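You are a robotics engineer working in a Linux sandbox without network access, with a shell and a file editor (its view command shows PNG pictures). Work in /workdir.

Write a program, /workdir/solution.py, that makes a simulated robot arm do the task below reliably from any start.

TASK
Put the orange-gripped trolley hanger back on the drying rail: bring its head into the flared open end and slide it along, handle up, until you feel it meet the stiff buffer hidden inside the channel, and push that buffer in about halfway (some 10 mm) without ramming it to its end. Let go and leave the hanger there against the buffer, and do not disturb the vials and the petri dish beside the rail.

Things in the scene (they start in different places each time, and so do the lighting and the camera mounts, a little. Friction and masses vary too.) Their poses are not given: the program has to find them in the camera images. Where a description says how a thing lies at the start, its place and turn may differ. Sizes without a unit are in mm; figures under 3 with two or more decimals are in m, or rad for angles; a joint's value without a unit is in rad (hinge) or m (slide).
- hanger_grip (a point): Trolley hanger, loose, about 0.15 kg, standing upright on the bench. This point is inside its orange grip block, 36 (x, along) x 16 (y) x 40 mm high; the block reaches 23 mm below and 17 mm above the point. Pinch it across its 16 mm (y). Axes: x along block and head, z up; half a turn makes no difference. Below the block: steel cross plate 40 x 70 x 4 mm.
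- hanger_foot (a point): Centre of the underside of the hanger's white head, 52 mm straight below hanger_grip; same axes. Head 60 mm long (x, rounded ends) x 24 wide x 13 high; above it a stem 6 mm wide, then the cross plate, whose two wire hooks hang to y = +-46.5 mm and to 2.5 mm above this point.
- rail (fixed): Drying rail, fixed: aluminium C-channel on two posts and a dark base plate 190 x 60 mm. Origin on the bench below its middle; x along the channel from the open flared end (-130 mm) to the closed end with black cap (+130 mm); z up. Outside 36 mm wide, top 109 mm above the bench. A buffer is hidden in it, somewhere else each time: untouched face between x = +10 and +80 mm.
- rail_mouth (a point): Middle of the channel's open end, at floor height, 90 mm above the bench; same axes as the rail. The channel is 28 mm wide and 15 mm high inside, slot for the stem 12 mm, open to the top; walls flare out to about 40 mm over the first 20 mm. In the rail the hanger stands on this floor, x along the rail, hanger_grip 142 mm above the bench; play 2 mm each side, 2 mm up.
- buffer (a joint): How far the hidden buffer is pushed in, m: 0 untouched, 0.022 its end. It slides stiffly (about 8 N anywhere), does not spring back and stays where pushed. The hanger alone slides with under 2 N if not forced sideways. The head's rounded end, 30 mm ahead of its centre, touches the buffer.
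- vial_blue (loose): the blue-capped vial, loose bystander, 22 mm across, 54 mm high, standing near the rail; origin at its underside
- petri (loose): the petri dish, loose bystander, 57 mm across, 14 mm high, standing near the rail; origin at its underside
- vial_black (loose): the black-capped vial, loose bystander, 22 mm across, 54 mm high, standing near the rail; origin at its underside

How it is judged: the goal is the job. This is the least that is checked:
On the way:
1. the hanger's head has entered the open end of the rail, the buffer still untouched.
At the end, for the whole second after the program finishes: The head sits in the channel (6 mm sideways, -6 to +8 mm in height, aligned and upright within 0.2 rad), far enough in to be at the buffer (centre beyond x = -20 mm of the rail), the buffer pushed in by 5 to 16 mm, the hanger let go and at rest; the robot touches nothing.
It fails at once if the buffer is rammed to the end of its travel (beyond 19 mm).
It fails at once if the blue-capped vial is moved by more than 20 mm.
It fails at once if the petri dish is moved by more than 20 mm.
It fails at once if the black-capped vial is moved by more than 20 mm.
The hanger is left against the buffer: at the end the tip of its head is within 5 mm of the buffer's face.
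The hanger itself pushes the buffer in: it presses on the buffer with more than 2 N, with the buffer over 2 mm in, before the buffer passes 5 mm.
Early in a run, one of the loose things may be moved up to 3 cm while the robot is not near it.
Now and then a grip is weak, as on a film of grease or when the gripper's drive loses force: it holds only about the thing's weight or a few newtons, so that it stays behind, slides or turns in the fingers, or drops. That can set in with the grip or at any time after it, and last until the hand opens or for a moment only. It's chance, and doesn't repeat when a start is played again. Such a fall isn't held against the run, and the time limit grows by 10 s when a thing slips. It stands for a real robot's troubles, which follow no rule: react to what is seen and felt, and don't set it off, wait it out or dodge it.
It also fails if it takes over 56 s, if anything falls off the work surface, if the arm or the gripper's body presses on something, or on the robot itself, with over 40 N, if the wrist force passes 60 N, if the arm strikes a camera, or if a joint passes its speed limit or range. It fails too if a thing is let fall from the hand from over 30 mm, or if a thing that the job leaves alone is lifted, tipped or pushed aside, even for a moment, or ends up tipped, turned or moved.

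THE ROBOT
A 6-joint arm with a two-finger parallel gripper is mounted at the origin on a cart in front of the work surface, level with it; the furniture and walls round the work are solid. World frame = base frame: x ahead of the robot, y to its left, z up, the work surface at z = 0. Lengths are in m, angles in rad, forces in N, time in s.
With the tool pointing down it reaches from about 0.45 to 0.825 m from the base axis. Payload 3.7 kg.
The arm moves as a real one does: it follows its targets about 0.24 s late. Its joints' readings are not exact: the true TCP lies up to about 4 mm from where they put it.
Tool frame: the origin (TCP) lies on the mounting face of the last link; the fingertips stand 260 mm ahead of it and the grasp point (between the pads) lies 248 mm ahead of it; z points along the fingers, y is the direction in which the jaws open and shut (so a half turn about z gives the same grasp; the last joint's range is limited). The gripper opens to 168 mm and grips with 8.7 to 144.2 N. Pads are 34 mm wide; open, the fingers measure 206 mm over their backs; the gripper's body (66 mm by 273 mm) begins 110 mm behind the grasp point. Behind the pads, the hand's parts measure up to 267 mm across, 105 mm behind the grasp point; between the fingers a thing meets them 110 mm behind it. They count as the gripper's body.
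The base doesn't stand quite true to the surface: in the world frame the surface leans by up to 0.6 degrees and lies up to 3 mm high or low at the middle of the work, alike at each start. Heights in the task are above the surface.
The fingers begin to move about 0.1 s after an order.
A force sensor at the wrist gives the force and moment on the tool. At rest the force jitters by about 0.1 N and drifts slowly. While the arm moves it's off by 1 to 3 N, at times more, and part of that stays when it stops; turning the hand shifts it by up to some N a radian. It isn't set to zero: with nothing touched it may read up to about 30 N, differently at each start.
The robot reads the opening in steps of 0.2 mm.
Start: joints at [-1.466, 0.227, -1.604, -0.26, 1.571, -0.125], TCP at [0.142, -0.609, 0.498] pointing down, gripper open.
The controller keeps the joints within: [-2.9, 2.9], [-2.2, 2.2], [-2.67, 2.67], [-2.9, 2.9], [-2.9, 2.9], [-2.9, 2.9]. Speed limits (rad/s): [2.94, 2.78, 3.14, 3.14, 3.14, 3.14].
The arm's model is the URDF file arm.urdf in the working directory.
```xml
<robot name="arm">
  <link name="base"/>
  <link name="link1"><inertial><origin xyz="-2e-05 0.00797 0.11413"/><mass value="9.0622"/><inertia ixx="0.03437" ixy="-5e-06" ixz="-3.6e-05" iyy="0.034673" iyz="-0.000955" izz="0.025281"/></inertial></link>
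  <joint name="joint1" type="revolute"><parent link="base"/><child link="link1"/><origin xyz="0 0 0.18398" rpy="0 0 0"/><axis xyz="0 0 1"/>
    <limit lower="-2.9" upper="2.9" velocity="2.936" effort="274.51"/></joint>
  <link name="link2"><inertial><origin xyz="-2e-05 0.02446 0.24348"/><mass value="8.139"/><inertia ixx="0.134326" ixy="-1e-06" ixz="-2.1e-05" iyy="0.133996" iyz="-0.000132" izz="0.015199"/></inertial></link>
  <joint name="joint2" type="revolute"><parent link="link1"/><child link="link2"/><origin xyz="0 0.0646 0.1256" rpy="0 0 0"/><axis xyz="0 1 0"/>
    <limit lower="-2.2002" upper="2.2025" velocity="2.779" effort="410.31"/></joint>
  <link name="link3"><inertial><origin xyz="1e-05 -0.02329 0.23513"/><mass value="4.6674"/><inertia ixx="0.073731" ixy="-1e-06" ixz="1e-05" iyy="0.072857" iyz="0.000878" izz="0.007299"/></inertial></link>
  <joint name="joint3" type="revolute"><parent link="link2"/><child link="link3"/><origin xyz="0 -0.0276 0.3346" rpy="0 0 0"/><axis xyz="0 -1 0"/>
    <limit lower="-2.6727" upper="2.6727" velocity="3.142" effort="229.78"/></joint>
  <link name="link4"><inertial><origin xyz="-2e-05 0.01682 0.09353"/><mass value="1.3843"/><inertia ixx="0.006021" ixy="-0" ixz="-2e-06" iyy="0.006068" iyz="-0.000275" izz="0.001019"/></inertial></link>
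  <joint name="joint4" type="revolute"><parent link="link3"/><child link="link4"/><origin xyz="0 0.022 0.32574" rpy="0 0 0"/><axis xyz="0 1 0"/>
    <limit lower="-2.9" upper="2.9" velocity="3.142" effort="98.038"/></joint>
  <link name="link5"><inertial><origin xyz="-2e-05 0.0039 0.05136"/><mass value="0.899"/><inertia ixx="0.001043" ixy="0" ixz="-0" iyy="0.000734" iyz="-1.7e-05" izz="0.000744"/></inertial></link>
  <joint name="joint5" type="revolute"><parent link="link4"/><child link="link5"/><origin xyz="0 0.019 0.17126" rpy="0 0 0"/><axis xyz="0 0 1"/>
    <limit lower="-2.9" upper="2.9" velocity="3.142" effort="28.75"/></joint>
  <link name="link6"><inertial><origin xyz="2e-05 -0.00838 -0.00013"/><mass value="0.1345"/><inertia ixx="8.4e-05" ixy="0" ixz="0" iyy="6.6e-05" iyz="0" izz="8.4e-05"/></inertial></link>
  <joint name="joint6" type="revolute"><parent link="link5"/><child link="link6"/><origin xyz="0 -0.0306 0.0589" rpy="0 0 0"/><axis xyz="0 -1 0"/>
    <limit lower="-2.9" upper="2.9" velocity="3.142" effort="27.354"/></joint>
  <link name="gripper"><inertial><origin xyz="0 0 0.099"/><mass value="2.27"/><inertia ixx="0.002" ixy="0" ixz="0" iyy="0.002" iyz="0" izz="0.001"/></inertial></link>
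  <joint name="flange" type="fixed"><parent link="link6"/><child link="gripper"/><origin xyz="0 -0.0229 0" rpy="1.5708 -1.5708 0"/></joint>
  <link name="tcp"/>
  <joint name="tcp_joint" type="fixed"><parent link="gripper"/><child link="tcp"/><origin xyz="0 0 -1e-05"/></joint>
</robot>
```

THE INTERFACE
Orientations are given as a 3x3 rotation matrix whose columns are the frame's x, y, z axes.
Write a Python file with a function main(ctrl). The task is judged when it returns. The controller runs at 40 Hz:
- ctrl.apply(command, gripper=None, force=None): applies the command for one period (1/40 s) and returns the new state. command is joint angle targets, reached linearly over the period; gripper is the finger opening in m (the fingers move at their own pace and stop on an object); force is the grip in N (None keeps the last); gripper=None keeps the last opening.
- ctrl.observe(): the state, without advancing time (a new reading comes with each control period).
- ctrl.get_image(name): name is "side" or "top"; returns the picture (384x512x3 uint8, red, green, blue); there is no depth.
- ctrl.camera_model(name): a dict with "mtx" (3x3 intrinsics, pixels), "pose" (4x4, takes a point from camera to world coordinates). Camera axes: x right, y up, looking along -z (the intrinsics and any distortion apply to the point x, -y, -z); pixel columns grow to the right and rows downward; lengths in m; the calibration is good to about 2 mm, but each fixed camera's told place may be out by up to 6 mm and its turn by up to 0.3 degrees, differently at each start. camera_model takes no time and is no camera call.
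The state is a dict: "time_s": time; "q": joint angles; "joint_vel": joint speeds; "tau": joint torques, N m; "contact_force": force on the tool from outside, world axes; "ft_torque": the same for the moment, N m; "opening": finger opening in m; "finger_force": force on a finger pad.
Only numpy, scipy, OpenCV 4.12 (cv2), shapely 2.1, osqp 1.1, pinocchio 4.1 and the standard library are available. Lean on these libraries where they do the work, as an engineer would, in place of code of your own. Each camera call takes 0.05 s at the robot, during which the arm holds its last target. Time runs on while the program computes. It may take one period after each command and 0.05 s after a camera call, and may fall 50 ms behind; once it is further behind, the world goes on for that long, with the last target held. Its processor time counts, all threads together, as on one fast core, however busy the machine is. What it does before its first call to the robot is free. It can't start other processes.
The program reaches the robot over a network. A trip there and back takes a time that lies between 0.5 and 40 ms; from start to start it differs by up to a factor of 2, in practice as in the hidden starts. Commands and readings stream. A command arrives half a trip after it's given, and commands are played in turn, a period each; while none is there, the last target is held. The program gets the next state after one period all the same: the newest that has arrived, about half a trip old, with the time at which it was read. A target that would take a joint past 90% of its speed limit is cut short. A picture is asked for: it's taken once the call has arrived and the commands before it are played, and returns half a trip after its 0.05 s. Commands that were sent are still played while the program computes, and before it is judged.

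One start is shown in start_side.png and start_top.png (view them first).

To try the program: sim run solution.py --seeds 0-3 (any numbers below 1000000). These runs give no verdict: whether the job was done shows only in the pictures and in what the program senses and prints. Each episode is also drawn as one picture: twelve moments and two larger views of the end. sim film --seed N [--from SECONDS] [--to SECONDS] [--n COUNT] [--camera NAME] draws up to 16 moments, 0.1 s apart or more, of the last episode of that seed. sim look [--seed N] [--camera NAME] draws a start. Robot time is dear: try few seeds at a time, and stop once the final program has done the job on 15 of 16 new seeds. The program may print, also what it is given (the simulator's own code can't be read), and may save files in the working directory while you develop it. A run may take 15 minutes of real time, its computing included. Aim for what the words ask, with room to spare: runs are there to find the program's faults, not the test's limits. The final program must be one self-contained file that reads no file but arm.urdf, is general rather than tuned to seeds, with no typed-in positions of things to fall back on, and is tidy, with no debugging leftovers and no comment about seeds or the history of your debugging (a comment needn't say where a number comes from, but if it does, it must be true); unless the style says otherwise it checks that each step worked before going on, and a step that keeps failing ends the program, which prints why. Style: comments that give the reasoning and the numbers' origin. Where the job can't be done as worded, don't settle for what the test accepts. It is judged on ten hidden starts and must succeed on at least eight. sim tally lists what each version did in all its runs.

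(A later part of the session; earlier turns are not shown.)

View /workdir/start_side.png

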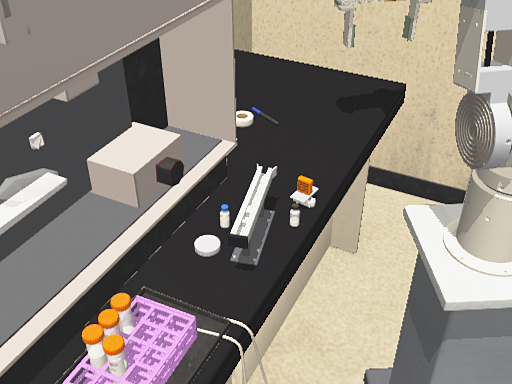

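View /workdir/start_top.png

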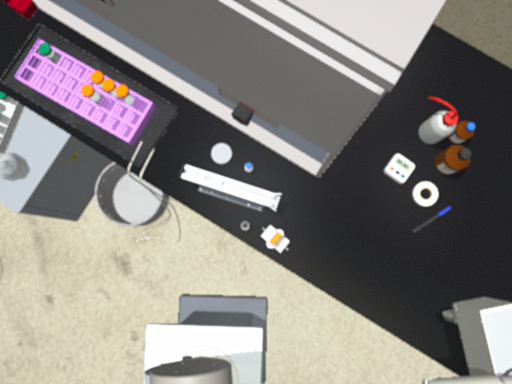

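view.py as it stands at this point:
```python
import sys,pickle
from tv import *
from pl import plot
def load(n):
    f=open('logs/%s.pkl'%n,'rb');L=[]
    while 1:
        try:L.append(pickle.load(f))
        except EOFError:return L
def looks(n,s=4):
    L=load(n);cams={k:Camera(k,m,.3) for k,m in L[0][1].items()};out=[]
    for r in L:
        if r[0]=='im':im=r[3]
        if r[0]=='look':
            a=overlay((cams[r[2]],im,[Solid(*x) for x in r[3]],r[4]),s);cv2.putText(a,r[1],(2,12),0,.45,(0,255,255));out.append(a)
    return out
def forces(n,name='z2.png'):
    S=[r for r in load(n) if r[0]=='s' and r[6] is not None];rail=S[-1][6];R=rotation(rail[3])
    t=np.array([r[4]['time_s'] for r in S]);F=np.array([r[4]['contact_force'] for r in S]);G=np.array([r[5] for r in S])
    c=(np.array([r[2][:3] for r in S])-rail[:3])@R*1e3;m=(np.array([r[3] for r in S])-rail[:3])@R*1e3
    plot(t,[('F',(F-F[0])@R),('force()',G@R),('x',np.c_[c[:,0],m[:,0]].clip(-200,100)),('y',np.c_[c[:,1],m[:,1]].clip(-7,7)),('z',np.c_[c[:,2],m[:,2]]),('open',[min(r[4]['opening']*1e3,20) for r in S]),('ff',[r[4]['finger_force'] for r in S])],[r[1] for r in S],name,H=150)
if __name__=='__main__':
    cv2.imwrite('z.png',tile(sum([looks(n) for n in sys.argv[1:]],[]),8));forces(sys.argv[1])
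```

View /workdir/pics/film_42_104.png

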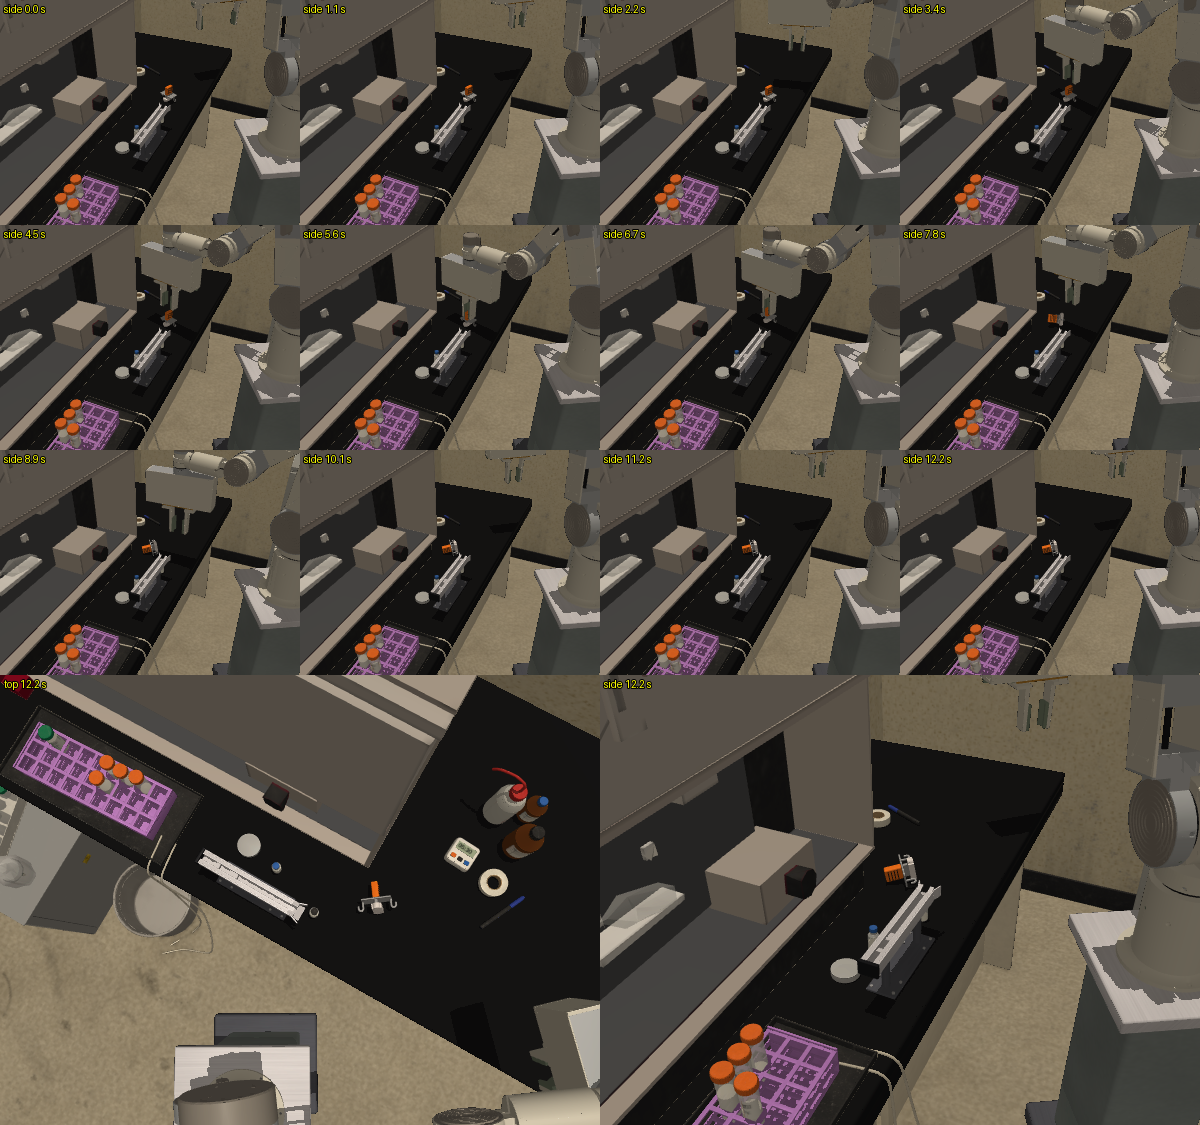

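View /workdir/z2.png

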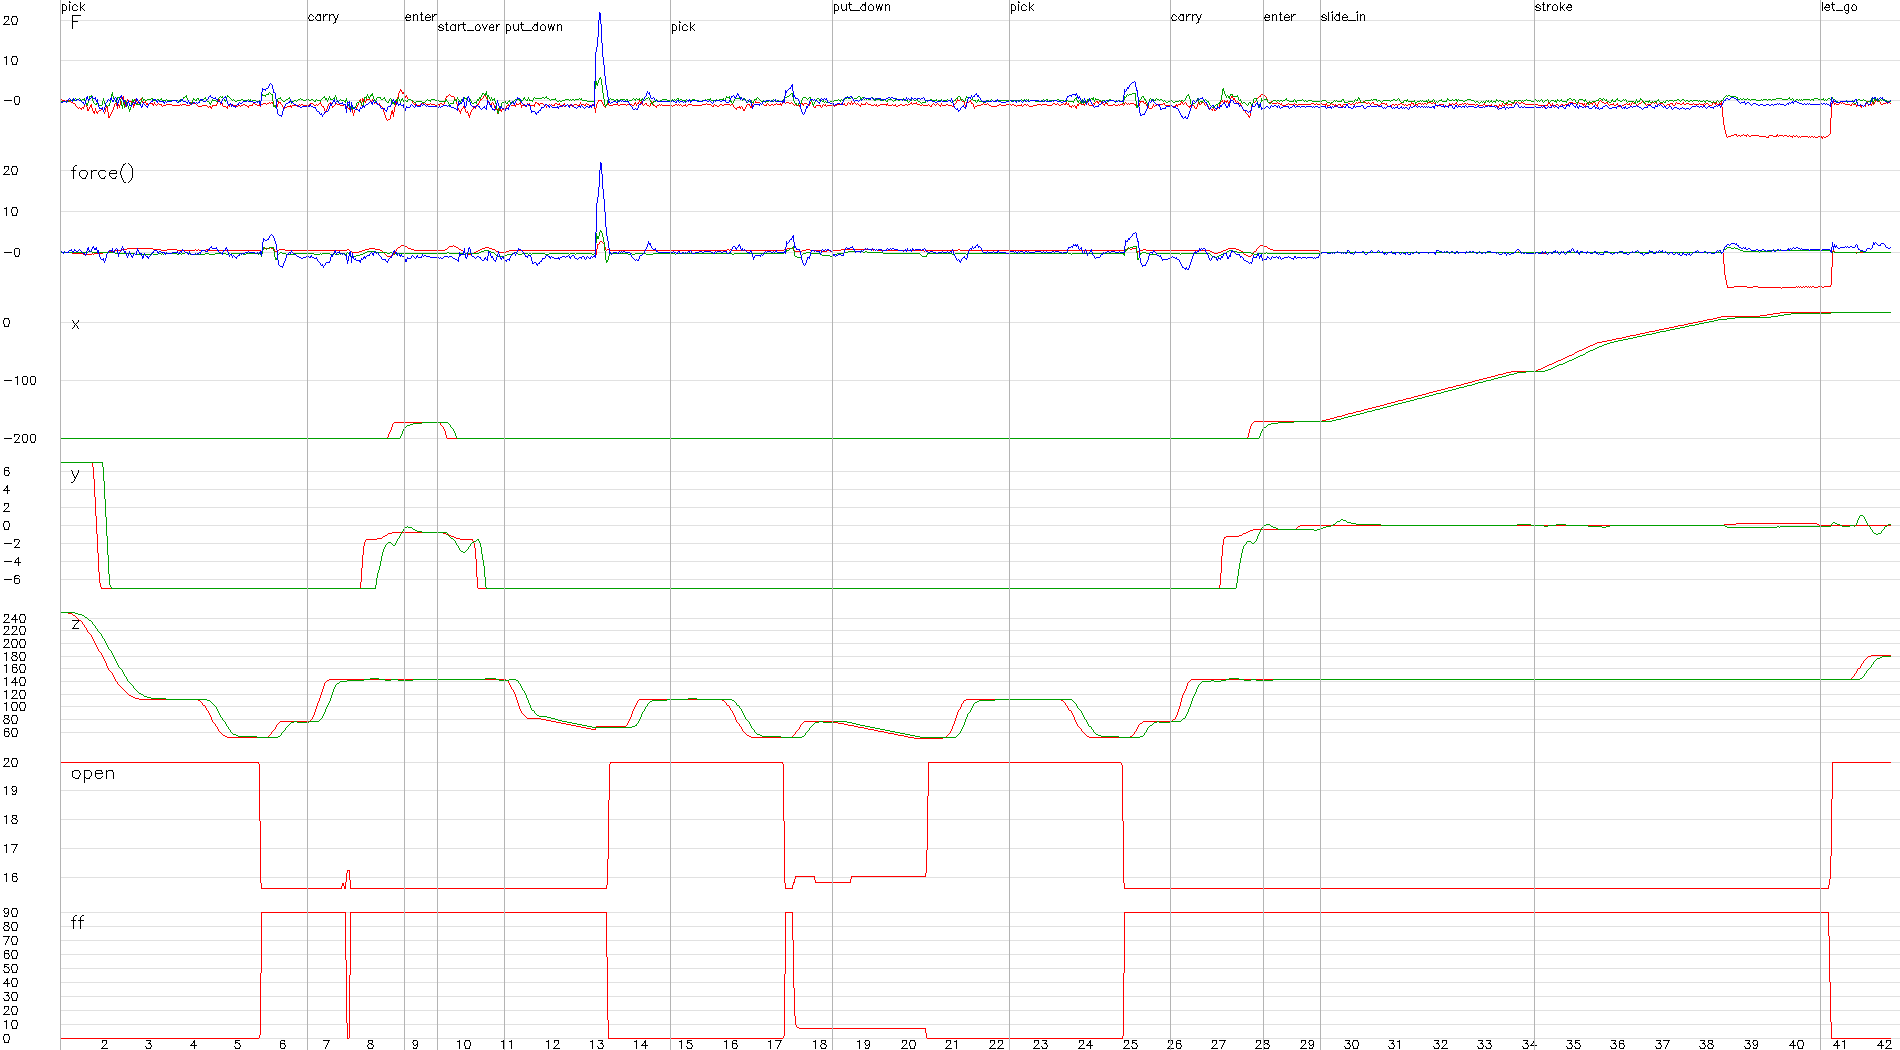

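```bash
cd /workdir; cat > bv.py <<'E'
from view import *
o=[]
for n in ('88289','74561','fa','fb','45510','96874','01004'):
    L=load(n);ims=[r for r in L if r[0]=='im'];c=C(L[0][1],{r[1]:r[3] for r in ims[:2]});e=Eyes(c);e.find_rail();r=e.rail[e.side]
    X,Y=np.meshgrid(np.arange(0,135,.125),np.arange(-8,8,.25));P=np.stack([X,Y,X*0+103],-1)*MM@rotation(r[3]).T+r[:3]
    for im in (ims[1][3],ims[-2][3]):
        a=cv2.remap(im,e.side.project(P).astype('f4'),None,cv2.INTER_CUBIC)[:,:,::-1].copy();a[:8,::80]=(0,0,255);o.append(a)
    o.append(a[:12]*0)
cv2.imwrite('z.png',np.vstack(o))
E
python bv.py; sed -n '/^class Job/,$p' solution.py; awk 'length>110' solution.py; wc -l solution.py; python -m pyflakes solution.py
```

View /workdir/z.png

```text
class Job:
    SEATED_X = -0.112  # with its centre past here, nose under the lips, it stays put if let go
    NEAR_X = -0.035    # 15 mm before it can meet the nearest buffer
    CLEAR = 0.038      # lifts the fingertips 9 mm above the block, the body still under the instrument's front
    WEDGED = 15.0      # N, about twice what the buffer takes
    PUSH = 0.0105      # the middle of the 5 to 16 mm that count as halfway

    def __init__(self, ctrl):
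        kinematics = Kinematics()
        self.eyes, self.arm = Eyes(ctrl), Arm(ctrl, kinematics)
        self.planner = Planner(kinematics, self.arm.q)
        self.plan = None
        self.calibrated = False  # whether a look has tied the cameras to the arm yet
        self.rail = None    # the line the hand follows in the channel
        self.in_hand = 0.0  # the hanger's centre ahead of the grasp point, as last seen

    def run(self):
        self.arm.step(gripper=OPEN)
        self.planner.rail = self.eyes.find_rail()
        hanger = self.survey()
        self.eyes.erase(hanger)
        for _ in range(4):
            try:
                self.pick(hanger)
                self.carry()
                if self.plan.parks:
                    hanger = self.put_down([], shifted(self.plan.carry[-1], z=-FLOOR))
                    continue
                self.enter()
                break
            except Setback as why:
                print(f"starting over: {why}")
                hanger = self.start_over()
        else:
            raise Failure("the hanger could not be brought into the rail in four tries")
        self.change_lean()
        pushed = self.push_buffer()
        self.let_go()
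        print(f"done: the hanger stands against the buffer, which is {pushed / MM:.1f} mm in")

    def look(self, hanger, held):
        sight = self.eyes.look(self.arm.pose, self.arm.state["opening"], hanger, self.planner.rail, held)
        self.calibrated |= sight.fingers_seen
        return sight

    def travel(self, goal, height=TRANSIT, pinch=None, watch=None):
        way = self.planner.route(self.arm.target, goal, height, pinch)
        if way is None:
            raise Failure("the hand has no clear way past the instrument and the rail")
        self.arm.follow(way, 0.3 if pinch is None else 0.2, watch)

    def mind_load(self):
        if not self.arm.has_block():
            raise Setback("the hanger has left the fingers")

    # ---- from the bench to the mouth

    def survey(self):
        """Find the hanger from above, with the arm out of the way."""
        if sweep(self.arm.target - self.planner.home) > 0.01:
            self.travel(self.planner.home)
        for _ in range(3):
            hanger = self.eyes.find_hanger(self.planner.rail)
            if hanger is not None:
                return hanger
        raise Failure("no hanger is seen standing upright on the bench")

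    def hover(self, hanger):
        """Plan, go above the hanger and look again, until the plan fits what is seen from
        there: the hanger may have been moved meanwhile. Returns whether that look showed
        both hanger and fingers."""
        looked = sure = surveyed = False
        for _ in range(5):
            self.plan = self.planner.plan(hanger, self.arm.target, self.eyes.is_free)
            if self.plan is None:
                raise Failure("no pinch lets the hand clear the instrument both at the hanger and along the rail")
            above = backed_off(self.plan.grasp, HOVER)
            if looked and sweep(above - self.arm.target) < 0.035:
                self.arm.follow([above], 0.08)
                return sure
            self.travel(above)
            self.arm.settle()
            sight = self.look(hanger, held=False)
            if not self.calibrated:  # the hand hides its own fingers: show them upright
                self.travel(self.planner.showing_pose())
                self.arm.settle()
                sight = self.look(hanger, held=False)
            hanger, self.planner.rail = hanger + (sight.rail - self.planner.rail), sight.rail
            seen = sight.hanger is not None
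            looked, sure = seen or surveyed, seen and sight.fingers_seen
            if seen:
                hanger = sight.hanger
            elif not surveyed:  # hidden by rail and arm: uncover it for the top camera once more
                hanger, surveyed = self.survey(), True
        raise Failure("the hanger's place differs at every look")

    def pick(self, hanger):
        sure = self.hover(hanger)
        grasp = self.plan.grasp
        # Without a clear sight of it, feel whether the fingertips get past the block's top.
        if not ((sure or self.arm.feel(backed_off(grasp, 0.02))) and self.arm.move(grasp, 0.07, limit=7.0)):
            raise Setback("a finger came down on something")
        self.arm.settle()
        self.arm.jaws(0.0)
        if not self.arm.grips_firmly():
            raise Setback("the fingers have no firm hold of the block")
        # Try the grip at 25 mm, from where a fall does no harm.
        self.arm.follow(self.plan.lift[:1], 0.06, self.mind_load)
        self.check_load()
        if not self.arm.grips_firmly():
            raise Setback("the grip has gone slack")

    def check_load(self):
        """Look at the hanger in the air. To the side camera 8 mm of seeming offset are 5 mm
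        of sinking, which the mouth's floor ramp still takes up. Other looks are less sure
        or blind to height, and count only a gross shift."""
        self.arm.settle()
        expected = carried(self.arm.pose, self.plan.grasp[4])
        sight = self.look(expected, held=True)
        self.mind_load()
        allowed = 0.008 if sight.fingers_seen and sight.camera is self.eyes.side else 0.013
        if sight.hanger is not None and np.linalg.norm(relative(sight.hanger, expected)) > allowed:
            raise Setback("the hanger has slipped in the fingers")
        return sight

    def carry(self):
        self.arm.follow(self.plan.lift[1:], 0.12, self.mind_load)
        self.arm.follow(self.plan.carry, 0.2, self.mind_load)

    def put_down(self, way, stand):
        """Go down the given way to the hand pose at which the hanger stands on the bench,
        let go and draw back. Returns the hanger's pose."""
        arm = self.arm
        arm.follow(way, 0.08)
        if arm.has_block():
            # It may hang up to 29 mm lower than it did, so feel for the bench from there on.
            if arm.target[2] > stand[2] + 0.031:
                arm.follow([shifted(stand, z=0.03)], 0.1)
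            arm.feel(shifted(stand, z=-0.001))
        arm.jaws(OPEN)
        rise = backed_off(stand, HOVER)[2] - arm.target[2]
        if rise > 0:
            arm.follow([backed_off(arm.target, rise / np.cos(stand[4]))], 0.1)
        arm.settle()
        sight = self.look(carried(stand, stand[4]), held=False)
        return self.survey() if sight.hanger is None else sight.hanger

    def start_over(self):
        """Stand the hanger back where it was taken, if it is still held, and find it again."""
        arm, plan = self.arm, self.plan
        if arm.target[2] < plan.lift[-1][2] - 0.01:  # still on the way up
            return self.put_down([], plan.grasp)
        try:
            self.mind_load()
            self.travel(plan.lift[-1], plan.lift[-1][2], plan.grasp[4], self.mind_load)
        except Setback:
            arm.jaws(OPEN)
            return self.survey()
        return self.put_down(plan.lift[-2:0:-1], plan.grasp)

    # ---- in the rail

    def along(self, pose):
        return relative(pose, self.rail)[0]

    def hanger_x(self):
        return self.along(self.arm.pose) + self.in_hand

    def hanger_in_rail(self):
        place = self.arm.place + rotation(self.rail[3])[:, 0] * self.in_hand
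        return np.r_[place[:2], FLOOR, self.arm.target[3], 0]

    def glide(self, speed):
        """One period along the rail, giving way to side forces. Returns the force in the
        rail's axes.

        Against a wall the arm is some 10 N/mm stiff and it lags 0.24 s, so yielding at
        0.7 mm/s per N is about as fast as stays calm. The dead bands cover the sensor's
        error and, upwards, the hanger's weight of 1.5 N.
        """
        force = self.arm.force() @ rotation(self.rail[3])
        excess = np.sign(force[1:]) * np.maximum(abs(force[1:]) - [0.5, 1.8], 0)
        give = np.clip(excess * [0.7 * MM, 0.5 * MM], -0.006, 0.006)
        speed *= np.clip(1.3 - np.linalg.norm(excess) / 7, 0, 1)  # wait for the yielding
        self.arm.step(self.arm.target + np.r_[rotation(self.rail[3]) @ np.r_[speed, give] * DT, 0, 0])
        return force

    def slip(self):
        """How far the hanger has gone back in the fingers since the last look; 0 if unseen.
        Measured against the rail in the same picture, looks repeat to within 1 mm."""
        self.arm.settle()
        sight = self.look(self.hanger_in_rail(), held=self.arm.has_block())
        if sight.hanger is None:
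            return 0.0
        before = self.in_hand
        self.in_hand = relative(sight.hanger, sight.rail)[0] - self.along(self.arm.pose)
        return before - self.in_hand

    def enter(self):
        """Line up by sight and slide the head in. If it stubs against the mouth, the height
        is to blame, which the camera cannot tell: try lower, then higher."""
        arm = self.arm
        for height in (0.0, -0.003, 0.004):
            sight = self.check_load()
            self.rail = self.planner.rail = sight.rail
            self.in_hand = 0.0 if sight.hanger is None else self.along(sight.hanger) - self.along(arm.pose)
            start = shifted(on_rail(self.rail, START_X, *arm.target[3:]), z=height)
            arm.follow([start], 0.03, self.mind_load)
            arm.settle()
            arm.tare()
            entered = self.slide_in()
            slipped = self.slip() > 0.003 or not arm.grips_firmly()
            if entered and not slipped:
                return
            if self.hanger_x() > self.SEATED_X:
                print("the hanger is in the channel but has slipped or stuck: gripping it anew")
                self.regrip()
                return
            self.mind_load()
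            arm.follow([np.r_[shifted(self.rail, START_X, *relative(arm.target, self.rail)[1:])[:3], start[3:]]], 0.05)
            print("the head did not go in")
        raise Setback("the head stubs against the mouth at every height")

    def slide_in(self):
        """Returns whether the head got all the way in without jamming."""
        stuck = 0
        for _ in range(round(9 / DT)):
            if self.along(self.arm.target) + self.in_hand > INSIDE_X:
                return True
            force = self.glide(0.0 if stuck else 0.02)
            # Flare and ramps resist with a few N; more than 9 N means it is not sliding.
            stuck = stuck + 1 if force[0] < -9.0 else 0
            if stuck * DT > 0.6 or np.linalg.norm(force) > 30.0 or not self.arm.has_block():
                break
        self.relax()
        return False

    def relax(self):
        """Take most of the spring out of the arm by aiming at where it already is."""
        self.arm.step(self.arm.pose + 0.3 * (self.arm.target - self.arm.pose))
        self.arm.settle()

    def change_lean(self):
        """Take the hanger with another lean if the rest of the way calls for it."""
        sign = round(np.cos(self.arm.target[3] - self.rail[3]))
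        now = round(np.degrees(sign * self.arm.target[4]))
        _, then = self.planner.lean_inside(now, self.planner.inside_costs())
        if then != now:
            self.regrip(sign * np.radians(then))

    def regrip(self, lean=None):
        """Let the hanger stand in the channel and take it by its middle again."""
        arm = self.arm
        for _ in range(3):
            self.relax()
            arm.jaws(OPEN)
            self.slip()
            goal = arm.target + shifted(self.rail, self.in_hand) - self.rail
            if lean is not None:
                goal = np.r_[shifted(goal, z=pinch_height(lean) - pinch_height(goal[4]))[:4], lean]
                arm.follow([shifted(arm.target, z=self.CLEAR)], 0.1)
                self.travel(shifted(goal, z=self.CLEAR), goal[2] + self.CLEAR)
                arm.settle(speed=0.02)
                lean = None
            arm.follow([goal], 0.06)
            arm.settle()
            arm.tare()
            arm.jaws(0.0)
            self.in_hand = 0.0
            if arm.grips_firmly():
                self.slip()
                return
        raise Failure("the hanger cannot be gripped again in the rail")

    def stroke(self, remaining):
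        """Slide on and stop: from the buffer after the remaining distance, otherwise at the
        first sign of it. Returns the hand's travel in all, against over 4 N (the buffer or
        a failing grip) and against over 6.5 N (the buffer, whose 8 N no weak grip gives)."""
        arm, travel = self.arm, np.zeros(3)
        x = self.along(arm.pose)
        at_buffer = self.glide(0.0)[0] < -4.0
        end = self.along(arm.target) + remaining if at_buffer else LAST_X - self.in_hand
        dragged, rest = 0.0, 0
        for _ in range(round(15 / DT)):
            left = end - self.along(arm.target)
            # Stopping takes 0.24 s of travel: at 16 mm/s under half of the push.
            speed = 0.012 if at_buffer else 0.016 if self.along(arm.target) + self.in_hand > self.NEAR_X else 0.035
            force = self.glide(0.0 if rest else min(speed, left / DT))
            moved, x = self.along(arm.pose) - x, self.along(arm.pose)
            if force[0] < -self.WEDGED:
                break
            travel += moved * (-force[0] > np.array([-np.inf, 4.0, 6.5]))
            dragged = dragged + moved if force[0] < -1.0 else 0.0
            met = not at_buffer and (force[0] < -4.0 or dragged > 0.008)
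            if rest or met or left < 0.1 * MM or not arm.has_block():
                rest += 1
            if rest * DT > 0.55:
                break
        return travel

    def push_buffer(self):
        """Slide up to the buffer and push it in, looking after each stroke whether the
        hanger has come along. Returns how far the buffer has gone."""
        pushed = 0.0
        for _ in range(10):
            total, firm, hard = self.stroke(self.PUSH - pushed)
            resistance = -(self.arm.force() @ rotation(self.rail[3]))[0]
            wedged = resistance > (self.WEDGED if self.hanger_x() > self.NEAR_X else 4.0)
            if wedged:
                self.relax()
            slip = self.slip()
            slip = slip if slip > 0.0025 else 0.0  # less may be the look's own error
            if self.hanger_x() > self.NEAR_X:
                # Travel at the buffer's full force counts, weaker travel only as far as the
                # hanger came along, and neither by more than the hanger was seen to move.
                pushed += max(0.0, min(max(hard, firm - slip), total - slip))
            if pushed > self.PUSH - 0.002:
                return pushed
            if slip or wedged or not self.arm.grips_firmly():
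                print("the hanger has slipped or stuck in the rail: gripping it anew")
                self.regrip()
            elif self.hanger_x() > LAST_X - 0.003:
                raise Failure("no buffer was felt where it can be")
        raise Failure(f"the buffer went in only {pushed / MM:.1f} mm in ten strokes")

    def let_go(self):
        arm = self.arm
        self.relax()
        hanger = self.hanger_in_rail()
        arm.jaws(OPEN)
        arm.follow([shifted(arm.target, z=self.CLEAR)], 0.06)
        if arm.state["opening"] < OPEN - 0.005:
            raise Failure("the hand did not open")
        arm.settle()
        sight = self.look(hanger, held=False)
        if sight.hanger is not None and np.linalg.norm(relative(sight.hanger, hanger)) > 0.007:
            raise Failure("the hanger did not stay where it was let go")


def main(ctrl):
    try:
        Job(ctrl).run()
    except Failure as why:
        print(f"giving up: {why}")
    CLEAR = 0.038      # lifts the fingertips 9 mm above the block, the body still under the instrument's front
                raise Failure("no pinch lets the hand clear the instrument both at the hanger and along the rail")
            arm.follow([np.r_[shifted(self.rail, START_X, *relative(arm.target, self.rail)[1:])[:3], start[3:]]], 0.05)
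            speed = 0.012 if at_buffer else 0.016 if self.along(arm.target) + self.in_hand > self.NEAR_X else 0.035
1173 solution.py
```

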